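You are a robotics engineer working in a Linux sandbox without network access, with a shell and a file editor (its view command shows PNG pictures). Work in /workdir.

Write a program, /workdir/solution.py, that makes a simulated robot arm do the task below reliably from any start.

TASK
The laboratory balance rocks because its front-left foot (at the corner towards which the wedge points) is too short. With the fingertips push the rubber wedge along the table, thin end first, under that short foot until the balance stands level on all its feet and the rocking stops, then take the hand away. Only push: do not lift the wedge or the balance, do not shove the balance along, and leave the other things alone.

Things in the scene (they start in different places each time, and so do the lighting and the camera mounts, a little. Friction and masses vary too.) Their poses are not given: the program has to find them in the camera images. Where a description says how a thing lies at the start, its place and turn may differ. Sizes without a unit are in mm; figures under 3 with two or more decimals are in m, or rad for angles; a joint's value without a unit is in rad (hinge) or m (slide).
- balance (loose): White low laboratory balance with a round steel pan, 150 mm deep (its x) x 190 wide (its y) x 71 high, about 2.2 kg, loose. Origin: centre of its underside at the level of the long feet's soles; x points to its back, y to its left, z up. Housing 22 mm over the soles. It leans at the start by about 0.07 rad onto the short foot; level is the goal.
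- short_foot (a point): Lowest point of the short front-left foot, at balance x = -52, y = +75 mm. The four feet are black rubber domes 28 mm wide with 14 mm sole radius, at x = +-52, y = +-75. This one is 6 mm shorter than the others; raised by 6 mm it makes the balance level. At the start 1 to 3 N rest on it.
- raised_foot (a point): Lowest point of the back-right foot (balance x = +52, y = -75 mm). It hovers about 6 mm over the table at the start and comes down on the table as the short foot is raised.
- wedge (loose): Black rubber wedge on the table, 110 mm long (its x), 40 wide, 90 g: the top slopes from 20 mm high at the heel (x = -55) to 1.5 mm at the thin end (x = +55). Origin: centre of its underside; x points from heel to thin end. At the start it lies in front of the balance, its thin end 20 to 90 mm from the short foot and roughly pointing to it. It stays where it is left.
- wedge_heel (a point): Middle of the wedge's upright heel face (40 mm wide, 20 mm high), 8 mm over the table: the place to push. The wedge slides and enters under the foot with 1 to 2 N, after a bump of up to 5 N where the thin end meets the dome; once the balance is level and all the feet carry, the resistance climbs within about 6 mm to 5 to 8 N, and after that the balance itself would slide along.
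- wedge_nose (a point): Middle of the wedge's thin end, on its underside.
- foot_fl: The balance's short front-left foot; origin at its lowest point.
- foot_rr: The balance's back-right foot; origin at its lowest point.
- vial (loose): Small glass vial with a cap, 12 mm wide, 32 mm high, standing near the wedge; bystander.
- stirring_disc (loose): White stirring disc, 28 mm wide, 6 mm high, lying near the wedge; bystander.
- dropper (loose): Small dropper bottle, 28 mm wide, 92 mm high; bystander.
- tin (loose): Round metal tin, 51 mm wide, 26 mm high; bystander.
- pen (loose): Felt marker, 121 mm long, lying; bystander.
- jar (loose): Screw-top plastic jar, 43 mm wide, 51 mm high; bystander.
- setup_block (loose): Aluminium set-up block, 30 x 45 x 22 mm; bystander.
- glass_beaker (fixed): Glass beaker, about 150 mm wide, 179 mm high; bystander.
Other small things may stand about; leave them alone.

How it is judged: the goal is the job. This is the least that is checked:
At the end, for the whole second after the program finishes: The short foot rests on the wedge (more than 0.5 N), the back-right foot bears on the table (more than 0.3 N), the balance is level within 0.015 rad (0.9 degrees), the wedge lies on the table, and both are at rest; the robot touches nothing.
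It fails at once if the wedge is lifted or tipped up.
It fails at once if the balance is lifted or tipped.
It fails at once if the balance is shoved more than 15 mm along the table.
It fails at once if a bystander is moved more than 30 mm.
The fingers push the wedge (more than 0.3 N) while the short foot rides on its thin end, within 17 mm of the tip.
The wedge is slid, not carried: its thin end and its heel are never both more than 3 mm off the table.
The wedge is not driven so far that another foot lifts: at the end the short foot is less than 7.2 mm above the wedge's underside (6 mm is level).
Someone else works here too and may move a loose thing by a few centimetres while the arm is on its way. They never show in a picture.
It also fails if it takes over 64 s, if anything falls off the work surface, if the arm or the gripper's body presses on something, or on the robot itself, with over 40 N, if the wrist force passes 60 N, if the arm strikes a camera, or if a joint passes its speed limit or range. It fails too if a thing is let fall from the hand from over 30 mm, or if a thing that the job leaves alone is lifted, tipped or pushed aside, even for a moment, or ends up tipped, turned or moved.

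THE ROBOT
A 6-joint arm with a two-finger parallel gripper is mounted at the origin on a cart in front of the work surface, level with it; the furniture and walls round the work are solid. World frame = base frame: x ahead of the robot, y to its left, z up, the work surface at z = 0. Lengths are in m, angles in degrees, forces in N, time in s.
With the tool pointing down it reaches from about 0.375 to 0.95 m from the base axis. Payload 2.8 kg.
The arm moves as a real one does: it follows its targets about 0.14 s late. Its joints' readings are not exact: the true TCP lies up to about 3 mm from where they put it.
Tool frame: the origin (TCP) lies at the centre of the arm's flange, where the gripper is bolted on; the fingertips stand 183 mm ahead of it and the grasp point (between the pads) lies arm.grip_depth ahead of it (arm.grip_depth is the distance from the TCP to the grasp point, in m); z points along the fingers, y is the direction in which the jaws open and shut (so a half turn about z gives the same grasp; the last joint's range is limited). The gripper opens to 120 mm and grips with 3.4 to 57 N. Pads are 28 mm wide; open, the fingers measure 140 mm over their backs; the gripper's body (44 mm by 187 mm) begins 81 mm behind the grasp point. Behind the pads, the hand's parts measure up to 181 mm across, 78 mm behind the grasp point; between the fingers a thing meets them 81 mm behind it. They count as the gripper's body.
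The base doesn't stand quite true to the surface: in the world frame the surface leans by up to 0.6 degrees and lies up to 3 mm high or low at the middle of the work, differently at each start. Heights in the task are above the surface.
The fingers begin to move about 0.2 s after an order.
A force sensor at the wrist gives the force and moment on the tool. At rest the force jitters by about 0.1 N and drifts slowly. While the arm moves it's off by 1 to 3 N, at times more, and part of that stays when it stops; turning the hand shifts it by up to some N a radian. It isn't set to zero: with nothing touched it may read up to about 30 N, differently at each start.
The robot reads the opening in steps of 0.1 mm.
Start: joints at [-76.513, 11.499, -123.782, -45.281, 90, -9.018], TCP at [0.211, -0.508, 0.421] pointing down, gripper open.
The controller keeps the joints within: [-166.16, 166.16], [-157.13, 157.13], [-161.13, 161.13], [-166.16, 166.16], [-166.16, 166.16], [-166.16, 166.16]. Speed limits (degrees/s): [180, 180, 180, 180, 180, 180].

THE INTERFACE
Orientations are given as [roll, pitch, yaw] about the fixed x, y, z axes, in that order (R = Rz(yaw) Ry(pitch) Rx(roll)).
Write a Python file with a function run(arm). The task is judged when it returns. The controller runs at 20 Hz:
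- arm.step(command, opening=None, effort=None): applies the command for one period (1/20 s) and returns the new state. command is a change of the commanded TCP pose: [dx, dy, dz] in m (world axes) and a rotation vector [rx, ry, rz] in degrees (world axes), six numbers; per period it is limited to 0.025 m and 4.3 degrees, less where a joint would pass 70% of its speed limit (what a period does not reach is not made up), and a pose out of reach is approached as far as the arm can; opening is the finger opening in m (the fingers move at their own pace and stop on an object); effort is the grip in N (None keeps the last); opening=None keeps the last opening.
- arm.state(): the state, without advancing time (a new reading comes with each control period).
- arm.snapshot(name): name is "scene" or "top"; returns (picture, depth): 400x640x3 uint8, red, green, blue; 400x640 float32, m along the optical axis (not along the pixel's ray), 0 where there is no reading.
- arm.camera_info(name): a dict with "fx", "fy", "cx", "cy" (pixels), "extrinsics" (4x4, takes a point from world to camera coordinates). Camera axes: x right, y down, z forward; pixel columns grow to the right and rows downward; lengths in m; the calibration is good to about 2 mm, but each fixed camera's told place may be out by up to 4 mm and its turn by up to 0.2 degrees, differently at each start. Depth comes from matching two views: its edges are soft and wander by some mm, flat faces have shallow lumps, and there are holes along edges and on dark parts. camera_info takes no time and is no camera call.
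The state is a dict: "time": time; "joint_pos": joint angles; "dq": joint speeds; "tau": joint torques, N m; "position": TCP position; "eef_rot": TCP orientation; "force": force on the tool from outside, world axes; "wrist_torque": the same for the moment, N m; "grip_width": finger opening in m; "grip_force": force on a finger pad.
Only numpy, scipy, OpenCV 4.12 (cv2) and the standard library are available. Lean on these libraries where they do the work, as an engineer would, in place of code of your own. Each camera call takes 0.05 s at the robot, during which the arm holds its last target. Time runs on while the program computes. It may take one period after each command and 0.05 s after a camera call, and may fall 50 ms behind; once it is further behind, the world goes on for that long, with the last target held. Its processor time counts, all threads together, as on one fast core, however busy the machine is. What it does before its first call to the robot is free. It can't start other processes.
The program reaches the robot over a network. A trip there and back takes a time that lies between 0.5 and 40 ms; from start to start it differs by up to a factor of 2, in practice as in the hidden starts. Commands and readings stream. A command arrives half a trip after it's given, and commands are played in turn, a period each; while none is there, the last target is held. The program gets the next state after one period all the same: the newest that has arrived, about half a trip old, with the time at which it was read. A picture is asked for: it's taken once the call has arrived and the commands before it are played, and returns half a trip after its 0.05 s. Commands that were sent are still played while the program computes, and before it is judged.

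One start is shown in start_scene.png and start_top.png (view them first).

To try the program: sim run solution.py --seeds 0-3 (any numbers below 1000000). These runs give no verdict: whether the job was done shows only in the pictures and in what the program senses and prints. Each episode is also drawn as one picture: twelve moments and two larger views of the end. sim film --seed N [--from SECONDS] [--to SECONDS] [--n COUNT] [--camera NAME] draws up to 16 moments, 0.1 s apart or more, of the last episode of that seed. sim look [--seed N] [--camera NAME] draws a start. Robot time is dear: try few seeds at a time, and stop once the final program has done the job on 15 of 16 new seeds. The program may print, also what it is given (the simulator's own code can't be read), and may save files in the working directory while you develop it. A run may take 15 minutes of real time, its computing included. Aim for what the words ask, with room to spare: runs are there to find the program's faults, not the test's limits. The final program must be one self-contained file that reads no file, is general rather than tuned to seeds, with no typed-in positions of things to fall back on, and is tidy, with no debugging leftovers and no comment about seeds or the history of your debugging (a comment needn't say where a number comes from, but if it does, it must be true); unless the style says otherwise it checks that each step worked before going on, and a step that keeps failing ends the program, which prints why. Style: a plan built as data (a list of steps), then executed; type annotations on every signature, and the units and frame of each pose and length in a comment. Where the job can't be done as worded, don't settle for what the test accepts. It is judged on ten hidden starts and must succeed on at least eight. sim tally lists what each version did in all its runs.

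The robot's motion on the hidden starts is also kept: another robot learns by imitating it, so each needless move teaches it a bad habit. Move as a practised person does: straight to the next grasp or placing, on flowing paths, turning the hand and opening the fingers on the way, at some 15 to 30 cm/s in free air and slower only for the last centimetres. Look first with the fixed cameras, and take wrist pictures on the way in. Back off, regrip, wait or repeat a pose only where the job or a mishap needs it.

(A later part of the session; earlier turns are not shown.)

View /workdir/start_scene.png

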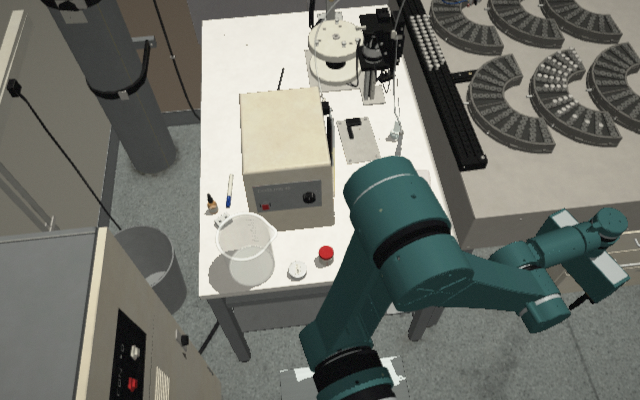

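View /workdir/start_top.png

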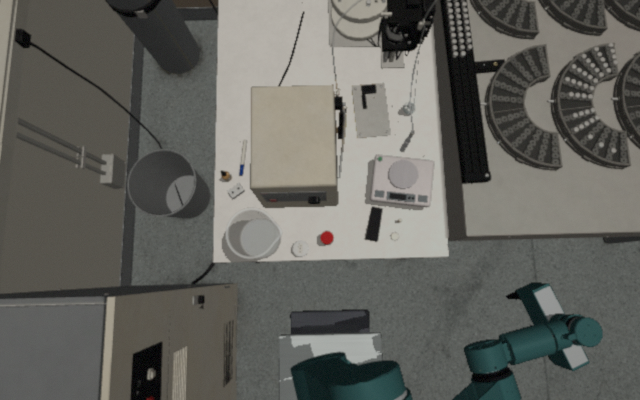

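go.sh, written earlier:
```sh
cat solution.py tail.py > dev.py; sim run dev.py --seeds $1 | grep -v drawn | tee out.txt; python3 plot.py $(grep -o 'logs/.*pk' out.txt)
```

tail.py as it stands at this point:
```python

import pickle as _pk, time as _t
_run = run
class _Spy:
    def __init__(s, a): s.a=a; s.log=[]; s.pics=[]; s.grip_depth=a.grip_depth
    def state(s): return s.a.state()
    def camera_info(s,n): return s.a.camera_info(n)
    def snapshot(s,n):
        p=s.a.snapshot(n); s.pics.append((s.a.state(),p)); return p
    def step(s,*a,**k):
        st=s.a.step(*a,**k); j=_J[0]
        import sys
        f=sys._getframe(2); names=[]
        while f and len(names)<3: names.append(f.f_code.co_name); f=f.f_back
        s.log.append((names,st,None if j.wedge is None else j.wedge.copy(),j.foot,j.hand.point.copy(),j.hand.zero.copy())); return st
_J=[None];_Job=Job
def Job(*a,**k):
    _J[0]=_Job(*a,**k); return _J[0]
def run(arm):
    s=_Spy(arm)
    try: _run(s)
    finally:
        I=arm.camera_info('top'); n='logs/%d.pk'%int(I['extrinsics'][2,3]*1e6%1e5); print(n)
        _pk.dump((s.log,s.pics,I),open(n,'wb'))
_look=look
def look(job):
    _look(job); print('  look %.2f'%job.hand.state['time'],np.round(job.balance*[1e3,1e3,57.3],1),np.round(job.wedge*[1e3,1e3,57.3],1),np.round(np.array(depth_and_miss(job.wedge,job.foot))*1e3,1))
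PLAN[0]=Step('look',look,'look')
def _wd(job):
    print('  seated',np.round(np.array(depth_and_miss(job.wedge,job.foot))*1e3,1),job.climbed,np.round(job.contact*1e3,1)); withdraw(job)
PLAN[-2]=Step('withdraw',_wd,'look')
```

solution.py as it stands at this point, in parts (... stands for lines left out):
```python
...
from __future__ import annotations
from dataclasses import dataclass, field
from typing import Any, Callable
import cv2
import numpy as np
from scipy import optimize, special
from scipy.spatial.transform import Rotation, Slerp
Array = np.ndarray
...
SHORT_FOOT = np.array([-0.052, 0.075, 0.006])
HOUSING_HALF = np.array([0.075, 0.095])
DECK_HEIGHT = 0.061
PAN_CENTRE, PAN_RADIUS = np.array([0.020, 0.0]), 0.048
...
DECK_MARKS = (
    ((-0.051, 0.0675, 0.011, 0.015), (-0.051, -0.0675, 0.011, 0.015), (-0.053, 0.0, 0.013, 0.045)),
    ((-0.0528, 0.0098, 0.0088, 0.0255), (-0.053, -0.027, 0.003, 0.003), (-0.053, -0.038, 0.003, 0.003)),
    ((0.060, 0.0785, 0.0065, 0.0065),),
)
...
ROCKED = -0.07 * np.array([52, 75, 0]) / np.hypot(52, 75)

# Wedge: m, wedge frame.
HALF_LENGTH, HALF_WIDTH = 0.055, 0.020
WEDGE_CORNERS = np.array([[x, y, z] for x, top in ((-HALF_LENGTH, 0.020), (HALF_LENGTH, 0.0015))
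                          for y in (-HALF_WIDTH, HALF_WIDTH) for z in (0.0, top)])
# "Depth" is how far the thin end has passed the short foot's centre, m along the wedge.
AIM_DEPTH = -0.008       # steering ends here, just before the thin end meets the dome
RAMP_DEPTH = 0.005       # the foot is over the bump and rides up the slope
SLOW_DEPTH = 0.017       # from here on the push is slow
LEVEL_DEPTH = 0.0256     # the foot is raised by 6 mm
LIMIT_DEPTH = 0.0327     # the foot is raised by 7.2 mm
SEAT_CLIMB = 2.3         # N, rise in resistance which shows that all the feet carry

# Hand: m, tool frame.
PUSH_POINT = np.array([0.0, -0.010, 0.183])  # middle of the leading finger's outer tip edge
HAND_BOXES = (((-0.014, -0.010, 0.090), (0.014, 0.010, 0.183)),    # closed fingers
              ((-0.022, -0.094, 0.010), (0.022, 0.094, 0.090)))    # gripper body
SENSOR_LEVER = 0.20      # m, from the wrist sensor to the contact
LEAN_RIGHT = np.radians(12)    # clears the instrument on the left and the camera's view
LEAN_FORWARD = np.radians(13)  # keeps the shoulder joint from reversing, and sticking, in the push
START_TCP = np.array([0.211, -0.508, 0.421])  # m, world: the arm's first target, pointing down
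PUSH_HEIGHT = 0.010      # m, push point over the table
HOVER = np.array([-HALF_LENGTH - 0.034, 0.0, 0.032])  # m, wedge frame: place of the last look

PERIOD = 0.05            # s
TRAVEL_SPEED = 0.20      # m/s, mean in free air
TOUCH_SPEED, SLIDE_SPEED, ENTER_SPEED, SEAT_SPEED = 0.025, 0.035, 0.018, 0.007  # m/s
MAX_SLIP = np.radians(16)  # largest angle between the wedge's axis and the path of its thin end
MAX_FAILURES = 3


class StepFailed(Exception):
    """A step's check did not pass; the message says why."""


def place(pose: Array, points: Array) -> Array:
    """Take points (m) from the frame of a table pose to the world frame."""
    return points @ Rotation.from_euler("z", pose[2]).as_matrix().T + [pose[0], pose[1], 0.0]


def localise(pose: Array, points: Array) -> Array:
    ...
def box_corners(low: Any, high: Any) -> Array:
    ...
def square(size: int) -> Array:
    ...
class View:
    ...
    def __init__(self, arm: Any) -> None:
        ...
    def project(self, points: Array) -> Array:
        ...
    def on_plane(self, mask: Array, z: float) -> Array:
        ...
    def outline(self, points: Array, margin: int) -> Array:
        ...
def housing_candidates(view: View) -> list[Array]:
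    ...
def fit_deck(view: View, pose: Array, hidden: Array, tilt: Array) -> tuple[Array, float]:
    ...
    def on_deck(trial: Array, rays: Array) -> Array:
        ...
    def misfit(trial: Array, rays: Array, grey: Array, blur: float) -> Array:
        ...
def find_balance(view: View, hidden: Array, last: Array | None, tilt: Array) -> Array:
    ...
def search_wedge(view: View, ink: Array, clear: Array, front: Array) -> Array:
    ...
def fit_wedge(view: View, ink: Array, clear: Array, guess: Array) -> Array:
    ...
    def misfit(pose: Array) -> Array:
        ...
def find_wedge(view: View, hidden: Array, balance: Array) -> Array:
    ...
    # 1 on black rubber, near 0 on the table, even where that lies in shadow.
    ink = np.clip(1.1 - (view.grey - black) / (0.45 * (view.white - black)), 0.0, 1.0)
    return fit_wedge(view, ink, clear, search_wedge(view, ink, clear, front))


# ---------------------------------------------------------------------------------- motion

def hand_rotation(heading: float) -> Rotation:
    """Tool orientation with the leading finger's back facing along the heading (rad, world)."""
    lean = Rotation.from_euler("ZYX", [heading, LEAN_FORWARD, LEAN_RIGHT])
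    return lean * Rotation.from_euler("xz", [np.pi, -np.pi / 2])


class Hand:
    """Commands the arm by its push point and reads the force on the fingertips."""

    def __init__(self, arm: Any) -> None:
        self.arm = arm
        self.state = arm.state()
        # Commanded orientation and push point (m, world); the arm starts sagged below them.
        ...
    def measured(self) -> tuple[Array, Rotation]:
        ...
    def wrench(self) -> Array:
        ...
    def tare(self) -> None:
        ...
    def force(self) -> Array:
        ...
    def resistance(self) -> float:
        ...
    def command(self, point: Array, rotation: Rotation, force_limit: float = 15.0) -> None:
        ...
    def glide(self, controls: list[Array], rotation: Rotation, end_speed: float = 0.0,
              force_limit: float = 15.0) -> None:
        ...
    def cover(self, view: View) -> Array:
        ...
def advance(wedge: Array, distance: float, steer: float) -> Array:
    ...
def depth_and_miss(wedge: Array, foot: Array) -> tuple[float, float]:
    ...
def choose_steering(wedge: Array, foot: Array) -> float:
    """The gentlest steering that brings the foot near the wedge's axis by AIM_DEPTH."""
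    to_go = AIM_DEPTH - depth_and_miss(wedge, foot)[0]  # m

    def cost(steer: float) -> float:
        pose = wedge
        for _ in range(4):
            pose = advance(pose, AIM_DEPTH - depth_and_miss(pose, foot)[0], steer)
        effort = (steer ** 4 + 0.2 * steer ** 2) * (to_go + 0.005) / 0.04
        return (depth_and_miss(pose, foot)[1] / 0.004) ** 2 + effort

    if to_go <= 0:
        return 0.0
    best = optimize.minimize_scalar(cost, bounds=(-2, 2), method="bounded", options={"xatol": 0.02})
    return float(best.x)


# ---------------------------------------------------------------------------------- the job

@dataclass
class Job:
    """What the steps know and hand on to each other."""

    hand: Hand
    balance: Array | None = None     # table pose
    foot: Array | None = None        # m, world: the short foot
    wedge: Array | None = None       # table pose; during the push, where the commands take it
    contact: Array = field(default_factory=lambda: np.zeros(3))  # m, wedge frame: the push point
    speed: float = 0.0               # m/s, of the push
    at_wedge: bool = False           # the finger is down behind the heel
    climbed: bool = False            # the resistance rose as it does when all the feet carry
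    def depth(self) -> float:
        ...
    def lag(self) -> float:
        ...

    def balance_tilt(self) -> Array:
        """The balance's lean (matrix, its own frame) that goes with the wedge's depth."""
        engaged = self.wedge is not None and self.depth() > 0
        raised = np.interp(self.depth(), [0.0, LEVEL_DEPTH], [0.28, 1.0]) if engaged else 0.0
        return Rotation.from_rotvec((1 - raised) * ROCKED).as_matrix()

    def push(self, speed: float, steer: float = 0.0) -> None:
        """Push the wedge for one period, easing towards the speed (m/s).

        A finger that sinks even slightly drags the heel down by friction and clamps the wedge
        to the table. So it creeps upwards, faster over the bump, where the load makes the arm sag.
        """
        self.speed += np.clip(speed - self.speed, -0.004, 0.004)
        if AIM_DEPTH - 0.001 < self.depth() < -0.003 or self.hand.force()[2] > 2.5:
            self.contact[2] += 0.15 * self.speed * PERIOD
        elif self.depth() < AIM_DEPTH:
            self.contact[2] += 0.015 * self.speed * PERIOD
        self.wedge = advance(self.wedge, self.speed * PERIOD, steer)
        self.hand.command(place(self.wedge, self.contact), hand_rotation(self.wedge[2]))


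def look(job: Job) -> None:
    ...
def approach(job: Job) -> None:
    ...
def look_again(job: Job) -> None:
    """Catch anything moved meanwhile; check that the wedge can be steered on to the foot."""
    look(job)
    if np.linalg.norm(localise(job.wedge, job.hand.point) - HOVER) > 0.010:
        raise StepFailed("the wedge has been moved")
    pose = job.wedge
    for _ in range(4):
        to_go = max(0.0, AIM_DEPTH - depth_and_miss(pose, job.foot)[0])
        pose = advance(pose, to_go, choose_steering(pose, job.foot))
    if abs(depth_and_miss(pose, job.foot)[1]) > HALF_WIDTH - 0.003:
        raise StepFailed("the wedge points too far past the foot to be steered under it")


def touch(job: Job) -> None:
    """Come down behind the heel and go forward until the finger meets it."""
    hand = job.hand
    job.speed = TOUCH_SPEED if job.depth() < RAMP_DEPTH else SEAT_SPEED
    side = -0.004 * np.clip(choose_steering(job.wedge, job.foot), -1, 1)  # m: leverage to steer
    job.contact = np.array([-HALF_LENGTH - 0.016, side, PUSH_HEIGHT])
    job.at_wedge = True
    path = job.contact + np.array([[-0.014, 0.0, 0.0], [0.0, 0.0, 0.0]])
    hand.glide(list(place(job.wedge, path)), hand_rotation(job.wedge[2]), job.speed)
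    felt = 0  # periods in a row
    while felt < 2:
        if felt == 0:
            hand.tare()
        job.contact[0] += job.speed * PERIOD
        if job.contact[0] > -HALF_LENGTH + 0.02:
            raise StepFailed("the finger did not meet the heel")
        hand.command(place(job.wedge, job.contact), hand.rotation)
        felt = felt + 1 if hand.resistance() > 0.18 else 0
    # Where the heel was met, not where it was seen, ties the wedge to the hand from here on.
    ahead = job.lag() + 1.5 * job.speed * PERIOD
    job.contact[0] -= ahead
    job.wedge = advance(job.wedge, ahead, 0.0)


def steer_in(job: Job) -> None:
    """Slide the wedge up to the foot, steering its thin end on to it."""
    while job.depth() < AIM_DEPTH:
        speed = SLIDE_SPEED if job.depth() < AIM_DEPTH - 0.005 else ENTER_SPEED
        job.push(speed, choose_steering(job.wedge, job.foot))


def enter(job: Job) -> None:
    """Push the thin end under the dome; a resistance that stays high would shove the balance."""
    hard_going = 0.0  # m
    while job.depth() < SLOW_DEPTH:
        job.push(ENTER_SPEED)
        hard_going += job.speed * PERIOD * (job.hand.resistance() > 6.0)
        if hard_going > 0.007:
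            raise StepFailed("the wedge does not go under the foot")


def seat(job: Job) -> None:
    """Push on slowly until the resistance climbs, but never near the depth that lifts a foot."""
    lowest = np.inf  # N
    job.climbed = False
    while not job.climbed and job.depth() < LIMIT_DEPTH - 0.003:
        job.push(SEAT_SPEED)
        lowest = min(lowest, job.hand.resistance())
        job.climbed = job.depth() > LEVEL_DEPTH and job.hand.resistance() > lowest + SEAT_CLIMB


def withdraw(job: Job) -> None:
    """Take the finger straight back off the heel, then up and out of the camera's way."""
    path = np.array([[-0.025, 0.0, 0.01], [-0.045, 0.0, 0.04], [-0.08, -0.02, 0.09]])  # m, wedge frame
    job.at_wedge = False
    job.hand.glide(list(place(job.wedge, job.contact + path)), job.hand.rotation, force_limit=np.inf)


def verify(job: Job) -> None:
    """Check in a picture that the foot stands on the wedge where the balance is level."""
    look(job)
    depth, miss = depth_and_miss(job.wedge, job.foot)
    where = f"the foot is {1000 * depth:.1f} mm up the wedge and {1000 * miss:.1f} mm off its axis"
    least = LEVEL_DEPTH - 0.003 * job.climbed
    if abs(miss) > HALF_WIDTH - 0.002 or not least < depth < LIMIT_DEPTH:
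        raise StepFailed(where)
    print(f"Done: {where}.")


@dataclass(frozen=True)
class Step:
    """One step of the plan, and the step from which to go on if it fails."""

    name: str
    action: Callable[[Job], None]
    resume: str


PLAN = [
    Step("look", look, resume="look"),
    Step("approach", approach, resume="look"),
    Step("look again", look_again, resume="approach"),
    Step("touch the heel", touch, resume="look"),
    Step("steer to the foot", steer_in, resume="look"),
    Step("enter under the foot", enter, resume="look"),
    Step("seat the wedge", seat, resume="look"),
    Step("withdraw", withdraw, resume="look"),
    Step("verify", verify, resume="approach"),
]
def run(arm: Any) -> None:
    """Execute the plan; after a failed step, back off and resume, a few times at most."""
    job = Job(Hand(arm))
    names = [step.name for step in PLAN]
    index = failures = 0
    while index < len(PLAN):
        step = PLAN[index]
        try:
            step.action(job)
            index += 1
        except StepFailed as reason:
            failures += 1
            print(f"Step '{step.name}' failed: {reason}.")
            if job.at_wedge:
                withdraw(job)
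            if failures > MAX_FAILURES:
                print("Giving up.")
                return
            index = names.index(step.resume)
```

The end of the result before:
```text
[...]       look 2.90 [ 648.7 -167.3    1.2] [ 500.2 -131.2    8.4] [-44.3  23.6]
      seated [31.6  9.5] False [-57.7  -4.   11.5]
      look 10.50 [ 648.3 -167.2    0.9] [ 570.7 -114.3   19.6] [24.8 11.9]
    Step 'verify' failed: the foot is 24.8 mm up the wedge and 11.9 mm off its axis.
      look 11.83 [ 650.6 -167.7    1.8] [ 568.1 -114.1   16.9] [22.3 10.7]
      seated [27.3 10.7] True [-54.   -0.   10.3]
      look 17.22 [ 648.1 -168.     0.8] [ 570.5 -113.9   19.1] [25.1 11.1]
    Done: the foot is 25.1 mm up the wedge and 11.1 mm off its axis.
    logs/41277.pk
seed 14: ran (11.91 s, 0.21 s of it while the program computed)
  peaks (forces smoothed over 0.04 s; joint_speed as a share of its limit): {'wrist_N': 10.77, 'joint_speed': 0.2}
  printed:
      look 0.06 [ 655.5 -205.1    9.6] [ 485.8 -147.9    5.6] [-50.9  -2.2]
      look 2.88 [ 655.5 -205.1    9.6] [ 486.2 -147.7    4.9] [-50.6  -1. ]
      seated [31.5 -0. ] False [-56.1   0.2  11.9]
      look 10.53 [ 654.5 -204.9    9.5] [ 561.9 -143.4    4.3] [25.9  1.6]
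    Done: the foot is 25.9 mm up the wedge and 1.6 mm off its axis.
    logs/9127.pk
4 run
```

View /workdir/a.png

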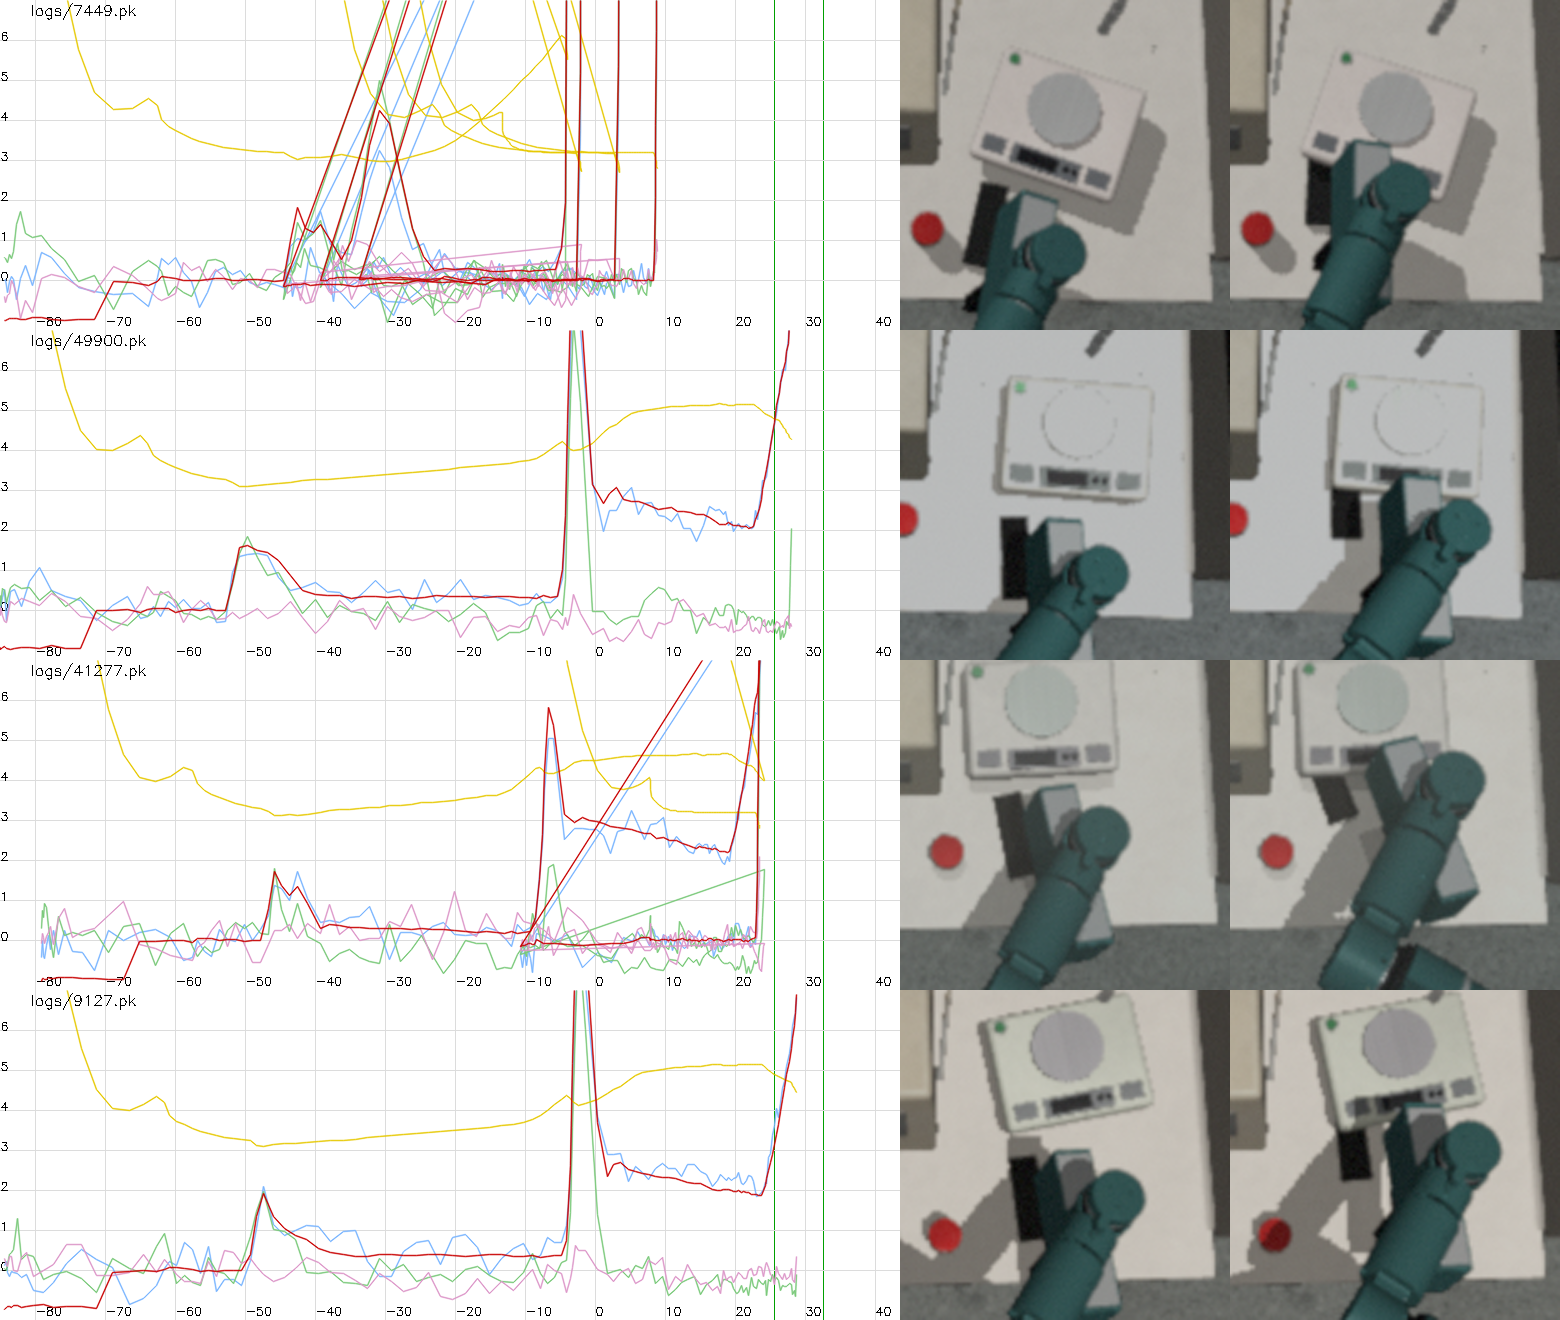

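```bash
cd /workdir; python3 - <<'E'
s=open('solution.py').read()
def rep(a,b):
    global s
    assert s.count(a)==1,a
    s=s.replace(a,b)
def between(a,b,new):
    global s
    i=s.index(a);j=s.index(b,i) if b else len(s)
    s=s[:i]+new+s[j:]
between('LEAN_RIGHT =','START_TCP','''LEAN = np.radians(12)    # to the right: clears the instrument on the left and the camera's view
''')
rep('''
PERIOD = 0.05 ''','''
# Arm: m, link lengths and offsets.
SHOULDER_HEIGHT, SIDE_OFFSET, UPPER_ARM, FOREARM, WRIST_LINK, FLANGE = 0.330, 0.087, 0.419, 0.369, 0.200, 0.058
SHOULDER_CREEP = 0.2     # rad per m of push: the least that the shoulder joint is to turn

PERIOD = 0.05 ''')
between('def hand_rotation','class Hand:','''def hand_rotation(heading: float, pitch: float = 0.0) -> Rotation:
    """Tool orientation with the leading finger's tip edge square to the heading (rad, world).

    A positive pitch (rad) leans the hand back about that edge.
    """
    lean = Rotation.from_euler("ZXY", [heading, LEAN, -pitch])
    return lean * Rotation.from_euler("xz", [np.pi, -np.pi / 2])


def shoulder_angle(point: Array, rotation: Rotation) -> float:
    """The second joint's angle (rad) that puts the push point (m, world) there."""
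    axis = rotation.apply([0.0, 0.0, 1.0])
    wrist = point - rotation.apply(PUSH_POINT) - FLANGE * axis
    azimuth = np.arctan2(wrist[1], wrist[0]) - np.arcsin(SIDE_OFFSET / np.hypot(*wrist[:2]))
    outward = np.array([np.cos(azimuth), np.sin(azimuth), 0.0])
    link = np.cross(axis, np.cross([0.0, 0.0, 1.0], outward))
    joint = wrist - WRIST_LINK * link / np.linalg.norm(link)
    out, up = joint @ outward, joint[2] - SHOULDER_HEIGHT
    span = np.hypot(out, up)
    cosine = (UPPER_ARM ** 2 + span ** 2 - FOREARM ** 2) / (2 * UPPER_ARM * span)
    return float(np.arctan2(out, up) - np.arccos(cosine))


''')
rep('PUSH_HEIGHT = 0.010  ','PUSH_HEIGHT = 0.0115 ')
rep('-HALF_LENGTH - 0.016, side','-HALF_LENGTH - 0.014, side')
rep('-HALF_LENGTH - 0.034, 0.0, 0.032','-HALF_LENGTH - 0.032, 0.0, 0.032')
rep('''    at_wedge: bool''','''    pitch: float = 0.0               # rad, backward lean of the hand
    at_wedge: bool''')
rep('''    def push(self,''','''    def follow_wedge(self) -> None:
        """Send the push point to its place behind the wedge for one period.

        The shoulder joint sticks when it reverses, and the finger then wanders up and down by
        some mm; leaning the hand back, just as much as needed, keeps that joint turning one way.
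        """
        point, heading = place(self.wedge, self.contact), self.wedge[2]
        wanted = shoulder_angle(self.hand.point, self.hand.rotation) + SHOULDER_CREEP * self.speed * PERIOD
        angle, leaning = (shoulder_angle(point, hand_rotation(heading, self.pitch + more)) for more in (0, 0.01))
        self.pitch += np.clip(0.01 * (wanted - angle) / (leaning - angle), 0.0, 0.004)
        self.hand.command(point, hand_rotation(heading, self.pitch), force_limit=25.0)

    def push(self,''')
rep('''        self.hand.command(place(self.wedge, self.contact), hand_rotation(self.wedge[2]))
''','''        self.follow_wedge()
''')
rep('''        hand.command(place(job.wedge, job.contact), hand.rotation)
''','''        job.follow_wedge()
''')
rep("    job.at_wedge = True\n","    job.at_wedge, job.pitch = True, 0.0\n")
rep('''if AIM_DEPTH - 0.001 < self.depth() < -0.003 or self.hand.force()[2] > 2.5:
            self.contact[2] += 0.15''','''if AIM_DEPTH < self.depth() < -0.0025 or self.hand.force()[2] > 2.5:
            self.contact[2] += 0.25''')
rep('TOUCH_SPEED, SLIDE_SPEED, ENTER_SPEED, SEAT_SPEED = 0.025, 0.035, 0.018, 0.007','TOUCH_SPEED, SLIDE_SPEED, BUMP_SPEED, RAMP_SPEED, SEAT_SPEED = 0.025, 0.035, 0.012, 0.018, 0.008')
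rep('AIM_DEPTH - 0.005 else ENTER_SPEED','AIM_DEPTH - 0.008 else BUMP_SPEED')
rep('job.push(ENTER_SPEED)','job.push(BUMP_SPEED if job.depth() < 0 else RAMP_SPEED)')
rep('RAMP_DEPTH = 0.005       # the foot is over the bump and rides up the slope\n','')
rep('job.depth() < RAMP_DEPTH else','job.depth() < AIM_DEPTH else')
rep('SLOW_DEPTH = 0.017','SLOW_DEPTH = 0.019')
rep('SEAT_CLIMB = 2.3 ','SEAT_CLIMB = 3.3 ')
between('    lowest = np.inf','\n\ndef withdraw','''    lowest, depth = np.inf, job.depth() - job.lag()  # N; m
    job.climbed = False
    while not job.climbed and depth < LIMIT_DEPTH - 0.005:
        job.push(SEAT_SPEED)
        lowest, depth = min(lowest, job.hand.resistance()), job.depth() - job.lag()
        job.climbed = depth > LEVEL_DEPTH - 0.001 and job.hand.resistance() > lowest + SEAT_CLIMB
    for _ in range(2):
        job.push(0.0)
''')
rep('''    look(job)
    if np.linalg.norm(localise''','''    balance, foot, wedge = job.balance, job.foot, job.wedge
    look(job)
    # Of a thing that has not moved, the earlier picture without the hand is the better one.
    if np.linalg.norm(job.foot - foot) < 0.003:
        job.balance, job.foot = balance, foot
    if np.linalg.norm(place(job.wedge, WEDGE_CORNERS) - place(wedge, WEDGE_CORNERS), axis=1).max() < 0.004:
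        job.wedge = wedge
    if np.linalg.norm(localise''')
open('solution.py','w').write(s)
E
python3 - <<'E'
import pickle,numpy as np,solution as S
from scipy.spatial.transform import Rotation as Ro
e=[]
for l in pickle.load(open('logs/7449.pk','rb'))[0]:
    s=l[1];R=Ro.from_euler('xyz',s['eef_rot'],degrees=True);e.append(np.degrees(S.shoulder_angle(s['position']+R.apply(S.PUSH_POINT),R))-s['joint_pos'][1])
print(min(e),max(e))
E
sed -i 's/(m\[2\]-.010)/(m[2]-.0115)/' plot.py; sed -i 's/job.climbed,/job.climbed,round(np.degrees(job.pitch),1),/' tail.py; sh go.sh 11-14
```

View /workdir/a.png

```text
-0.19823837210089224 -0.10625224494341978
seed 11: ran (11.93 s)
  peaks (forces smoothed over 0.04 s; joint_speed as a share of its limit): {'wrist_N': 6.44, 'joint_speed': 0.24}
  printed:
      look 0.07 [ 593.9 -190.1  -19.3] [468.7 -99.6 -12.9] [-43.8  20.2]
      look 3.04 [ 593.9 -190.1  -19.3] [469.5 -99.5 -13.2] [-43.   20.5]
      seated [30.1  6.7] True 7.9 [-48.8  -4.   13.4]
      look 10.62 [ 593.9 -189.9  -19.3] [ 5.399e+02 -1.042e+02 -3.000e-01] [25.4  2.4]
    Done: the foot is 25.4 mm up the wedge and 2.4 mm off its axis.
    logs/7449.pk
seed 12: ran (11.5 s)
  peaks (forces smoothed over 0.04 s; joint_speed as a share of its limit): {'wrist_N': 8.32, 'joint_speed': 0.18}
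  printed:
      look 0.06 [ 607.3 -227.9   -3.5] [ 452.5 -152.3    2.6] [-52.3  -2.4]
      look 2.83 [ 607.4 -227.9   -3.5] [ 451.9 -152.7    2.6] [-53.   -2.1]
      seated [29.9 -0.1] True 2.4 [-55.4   0.5  13.6]
      look 10.19 [ 607.4 -227.6   -3.4] [ 530.1 -151.6   -0.6] [25.2  2.2]
    Done: the foot is 25.2 mm up the wedge and 2.2 mm off its axis.
    logs/49900.pk
seed 13: ran (11.35 s, 0.06 s of it while the program computed)
  peaks (forces smoothed over 0.04 s; joint_speed as a share of its limit): {'wrist_N': 6.45, 'joint_speed': 0.17}
  printed:
      look 0.07 [ 648.7 -167.2    1.3] [ 500.7 -131.2    9.7] [-44.3  21.4]
      look 2.90 [ 648.7 -167.3    1.3] [ 500.6 -131.     9.4] [-44.2  21.8]
      seated [28.   7.8] True 2.3 [-55.7  -4.   13.4]
      look 10.04 [ 649.  -167.2    1.2] [ 569.  -111.2   21.9] [23.8  6.8]
    Done: the foot is 23.8 mm up the wedge and 6.8 mm off its axis.
    logs/41277.pk
seed 14: ran (11.45 s)
  peaks (forces smoothed over 0.04 s; joint_speed as a share of its limit): {'wrist_N': 7.14, 'joint_speed': 0.18}
  printed:
      look 0.06 [ 655.5 -205.1    9.6] [ 485.8 -147.9    5.6] [-50.9  -2.2]
      look 2.83 [ 655.5 -205.1    9.6] [ 485.  -147.9    4.8] [-51.8  -0.7]
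      seated [29.6 -0.1] True 0.8 [-54.1   0.5  13.4]
      look 10.14 [ 655.4 -205.2    9.3] [ 561.3 -143.8    2.1] [24.3  3.1]
    Done: the foot is 24.3 mm up the wedge and 3.1 mm off its axis.
    logs/9127.pk
4 run
```

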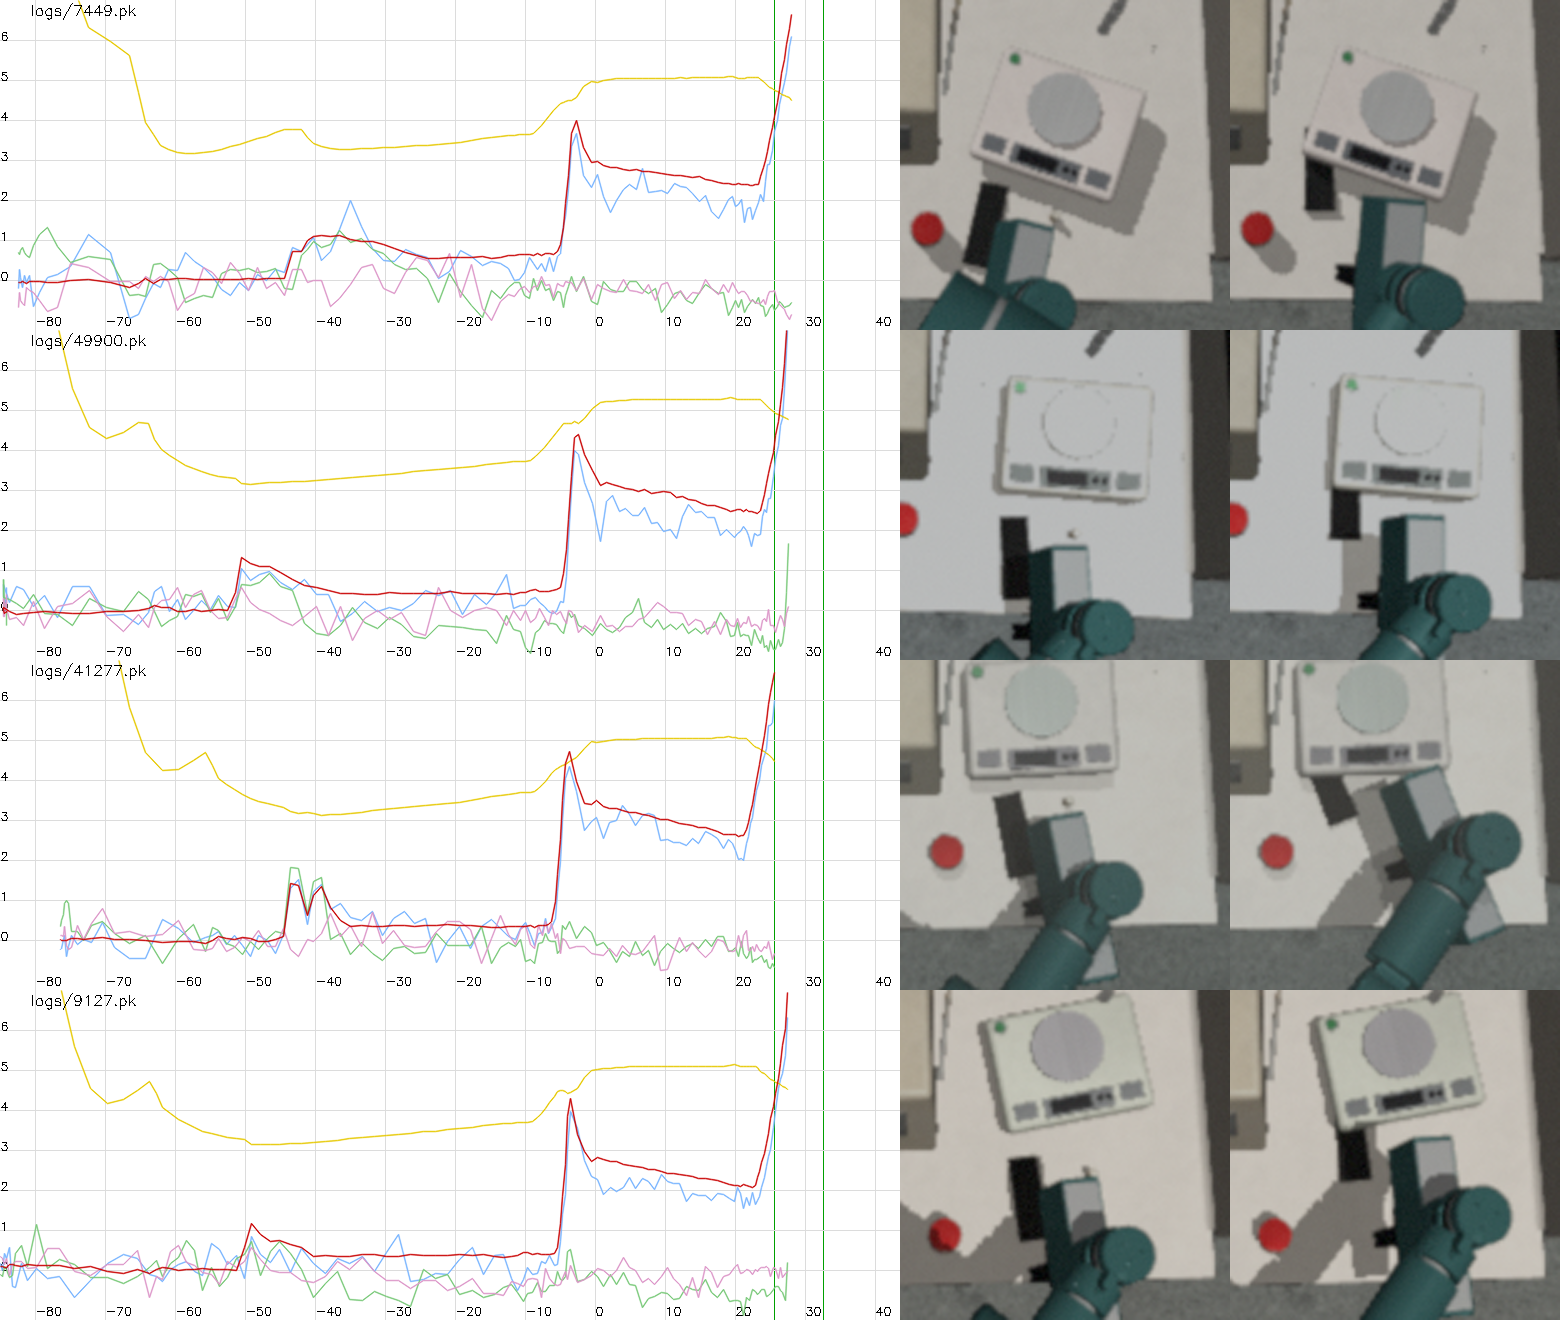

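```bash
cd /workdir; python3 - <<'E'
s=open('solution.py').read()
def rep(a,b):
    global s
    assert s.count(a)==1,a
    s=s.replace(a,b)
def between(a,b,new):
    global s
    i=s.index(a);j=s.index(b,i) if b else len(s)
    s=s[:i]+new+s[j:]
rep('''def place(''','''class BeyondRepair(StepFailed):
    """A failure that more pushing cannot mend."""


def place(''')
rep('raise StepFailed("the wedge points too far','raise BeyondRepair("the wedge points too far')
rep('if failures > MAX_FAILURES:','if failures > MAX_FAILURES or isinstance(reason, BeyondRepair):')
rep('''    climbed: bool = False            # the resistance rose as it does when all the feet carry''','''    climb: float = 0.0               # N, rise in resistance at the end of the push''')
between('    job.climbed = False','    for _ in range(2)','''    job.climb = 0.0
    while depth < (LEVEL_DEPTH - 0.001 if job.climb > SEAT_CLIMB else LIMIT_DEPTH - 0.0045):
        job.push(SEAT_SPEED)
        lowest, depth = min(lowest, job.hand.resistance()), job.depth() - job.lag()
        job.climb = job.hand.resistance() - lowest
''')
between('    least = LEVEL','\n\n@dataclass(frozen','''    if abs(miss) > HALF_WIDTH or depth > LIMIT_DEPTH:
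        raise BeyondRepair(where)
    # The rubber feet give, so all four carry from some mm before LEVEL_DEPTH.
    if depth < LEVEL_DEPTH - (0.004 if job.climb > SEAT_CLIMB / 2 else 0.001):
        raise StepFailed(where)
    print(f"Done: the resistance rose by {job.climb:.1f} N; {where}.")
''')
open('solution.py','w').write(s)
E
sed -i 's/job.climbed,/round(job.climb,1),/' tail.py; sh go.sh 20-27
```

View /workdir/a.png

```text
seed 20: ran (11.49 s, 0.23 s of it while the program computed)
  peaks (forces smoothed over 0.04 s; joint_speed as a share of its limit): {'wrist_N': 8.44, 'joint_speed': 0.25}
  printed:
      look 0.11 [ 625.9 -222.    -5.9] [498.  -97.3 -13.5] [-36.8 -23.9]
      look 3.13 [ 625.9 -222.    -5.9] [499.3 -96.9 -15.2] [-36.4 -21.8]
      seated [ 28.1 -13.2] 5.5 2.8 [-54.1   4.   13.3]
      look 10.12 [ 626.  -221.9   -6.1] [ 560.8 -117.8  -23.8] [ 25.7 -13.3]
    Done: the resistance rose by 5.5 N; the foot is 25.7 mm up the wedge and -13.3 mm off its axis.
    logs/49387.pk
seed 21: ran (11.86 s, 0.1 s of it while the program computed)
  peaks (forces smoothed over 0.04 s; joint_speed as a share of its limit): {'wrist_N': 6.38, 'joint_speed': 0.18}
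  printed:
      look 0.06 [ 646.9 -161.3   -0.9] [ 478.4 -118.2    5.7] [-65.2  21.1]
      look 3.03 [ 646.9 -161.3   -0.9] [ 478.4 -117.6    4.6] [-64.7  22.7]
      seated [27.8  1.8] 4.5 5.1 [-57.8  -2.8  13.7]
      look 10.55 [ 647.2 -160.9   -0.9] [567.8 -97.3  18.5] [24.   2.5]
    Done: the resistance rose by 4.5 N; the foot is 24.0 mm up the wedge and 2.5 mm off its axis.
    logs/57731.pk
seed 22: ran (11.09 s, 0.05 s of it while the program computed)
  peaks (forces smoothed over 0.04 s; joint_speed as a share of its limit): {'wrist_N': 5.87, 'joint_speed': 0.17}
  printed:
      look 0.06 [ 629.4 -189.1   13.6] [ 467.1 -151.2    7.9] [-41.2   9.9]
      look 2.87 [ 629.4 -189.1   13.6] [ 467.2 -151.5    8. ] [-41.2   9.8]
      seated [27.5  1.8] 3.3 2.9 [-52.8  -2.6  13.3]
      look 9.78 [ 629.2 -188.8   13.6] [ 532.3 -137.4   13.3] [24.9  2.5]
    Done: the resistance rose by 3.3 N; the foot is 24.9 mm up the wedge and 2.5 mm off its axis.
    logs/55258.pk
seed 23: ran (11.72 s, 0.05 s of it while the program computed)
  peaks (forces smoothed over 0.04 s; joint_speed as a share of its limit): {'wrist_N': 5.96, 'joint_speed': 0.17}
  printed:
      look 0.07 [ 6.220e+02 -2.064e+02  1.000e-01] [ 452.9 -158.1    5.1] [-63.7  16.3]
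      look 2.79 [ 6.220e+02 -2.064e+02  1.000e-01] [ 453.2 -157.8    4.3] [-63.1  17.7]
      seated [27.6  1.2] 3.3 4.7 [-54.3  -2.3  13.6]
      look 10.37 [ 621.4 -206.2   -0. ] [ 539.3 -141.8   15.2] [23.2  2.3]
    Done: the resistance rose by 3.3 N; the foot is 23.2 mm up the wedge and 2.3 mm off its axis.
    logs/53619.pk
seed 24: ran (12.01 s, 0.06 s of it while the program computed)
  peaks (forces smoothed over 0.04 s; joint_speed as a share of its limit): {'wrist_N': 5.91, 'joint_speed': 0.23}
  printed:
      look 0.06 [ 602.8 -218.6  -18.5] [ 459.8 -114.9  -11.4] [-63.2   7.7]
      look 2.98 [ 602.8 -218.6  -18.5] [ 459.7 -114.7  -12.1] [-63.2   8.8]
      seated [27.6  0.3] 3.3 7.1 [-49.   -1.1  13.6]
      look 10.70 [ 602.6 -218.4  -18.7] [ 546.7 -128.    -7.6] [24.1  1.4]
    Done: the resistance rose by 3.3 N; the foot is 24.1 mm up the wedge and 1.4 mm off its axis.
    logs/35372.pk
seed 25: ran (11.23 s, 0.11 s of it while the program computed)
  peaks (forces smoothed over 0.04 s; joint_speed as a share of its limit): {'wrist_N': 8.15, 'joint_speed': 0.19}
  printed:
      look 0.07 [ 644.3 -205.     8.2] [ 501.3 -128.8    2.8] [-25.1 -13.2]
      look 2.99 [ 644.2 -205.     8.2] [ 501.6 -128.2    2.3] [-24.9 -13.1]
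      seated [28.9 -9.3] 6.0 1.0 [-49.5   4.   13. ]
      look 9.93 [ 643.9 -205.5    7.6] [ 552.3 -129.3   -1.2] [24.7 -8. ]
    Done: the resistance rose by 6.0 N; the foot is 24.7 mm up the wedge and -8.0 mm off its axis.
    logs/54302.pk
seed 26: ran (11.99 s, 0.05 s of it while the program computed)
  peaks (forces smoothed over 0.04 s; joint_speed as a share of its limit): {'wrist_N': 6.07, 'joint_speed': 0.14}
  printed:
      look 0.07 [ 642.9 -187.6   11.1] [ 459.2 -166.5   16.9] [-70.3   6.3]
      look 2.80 [ 643.  -187.6   11.1] [ 458.4 -166.    15.6] [-70.8   8.6]
      seated [27.9  0.2] 3.7 1.2 [-50.6  -0.8  13.7]
      look 10.68 [ 642.9 -187.7   10.8] [ 549.9 -134.8   20.3] [25.   0.7]
    Done: the resistance rose by 3.7 N; the foot is 25.0 mm up the wedge and 0.7 mm off its axis.
    logs/40676.pk
seed 27: ran (12.14 s, 0.06 s of it while the program computed)
  peaks (forces smoothed over 0.04 s; joint_speed as a share of its limit): {'wrist_N': 7.62, 'joint_speed': 0.16}
  printed:
      look 0.07 [ 678.9 -208.2    6.2] [ 494.4 -177.8   11.2] [-74.6  13.8]
      look 2.79 [ 678.9 -208.2    6.2] [ 493.9 -177.9   10.9] [-75.1  14.4]
      seated [29.9  0.6] 3.6 1.1 [-57.2  -1.6  15. ]
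      look 10.83 [ 678.9 -208.3    6. ] [ 590.5 -149.6   19.2] [24.4  0.4]
    Done: the resistance rose by 3.6 N; the foot is 24.4 mm up the wedge and 0.4 mm off its axis.
    logs/62293.pk
8 run
```

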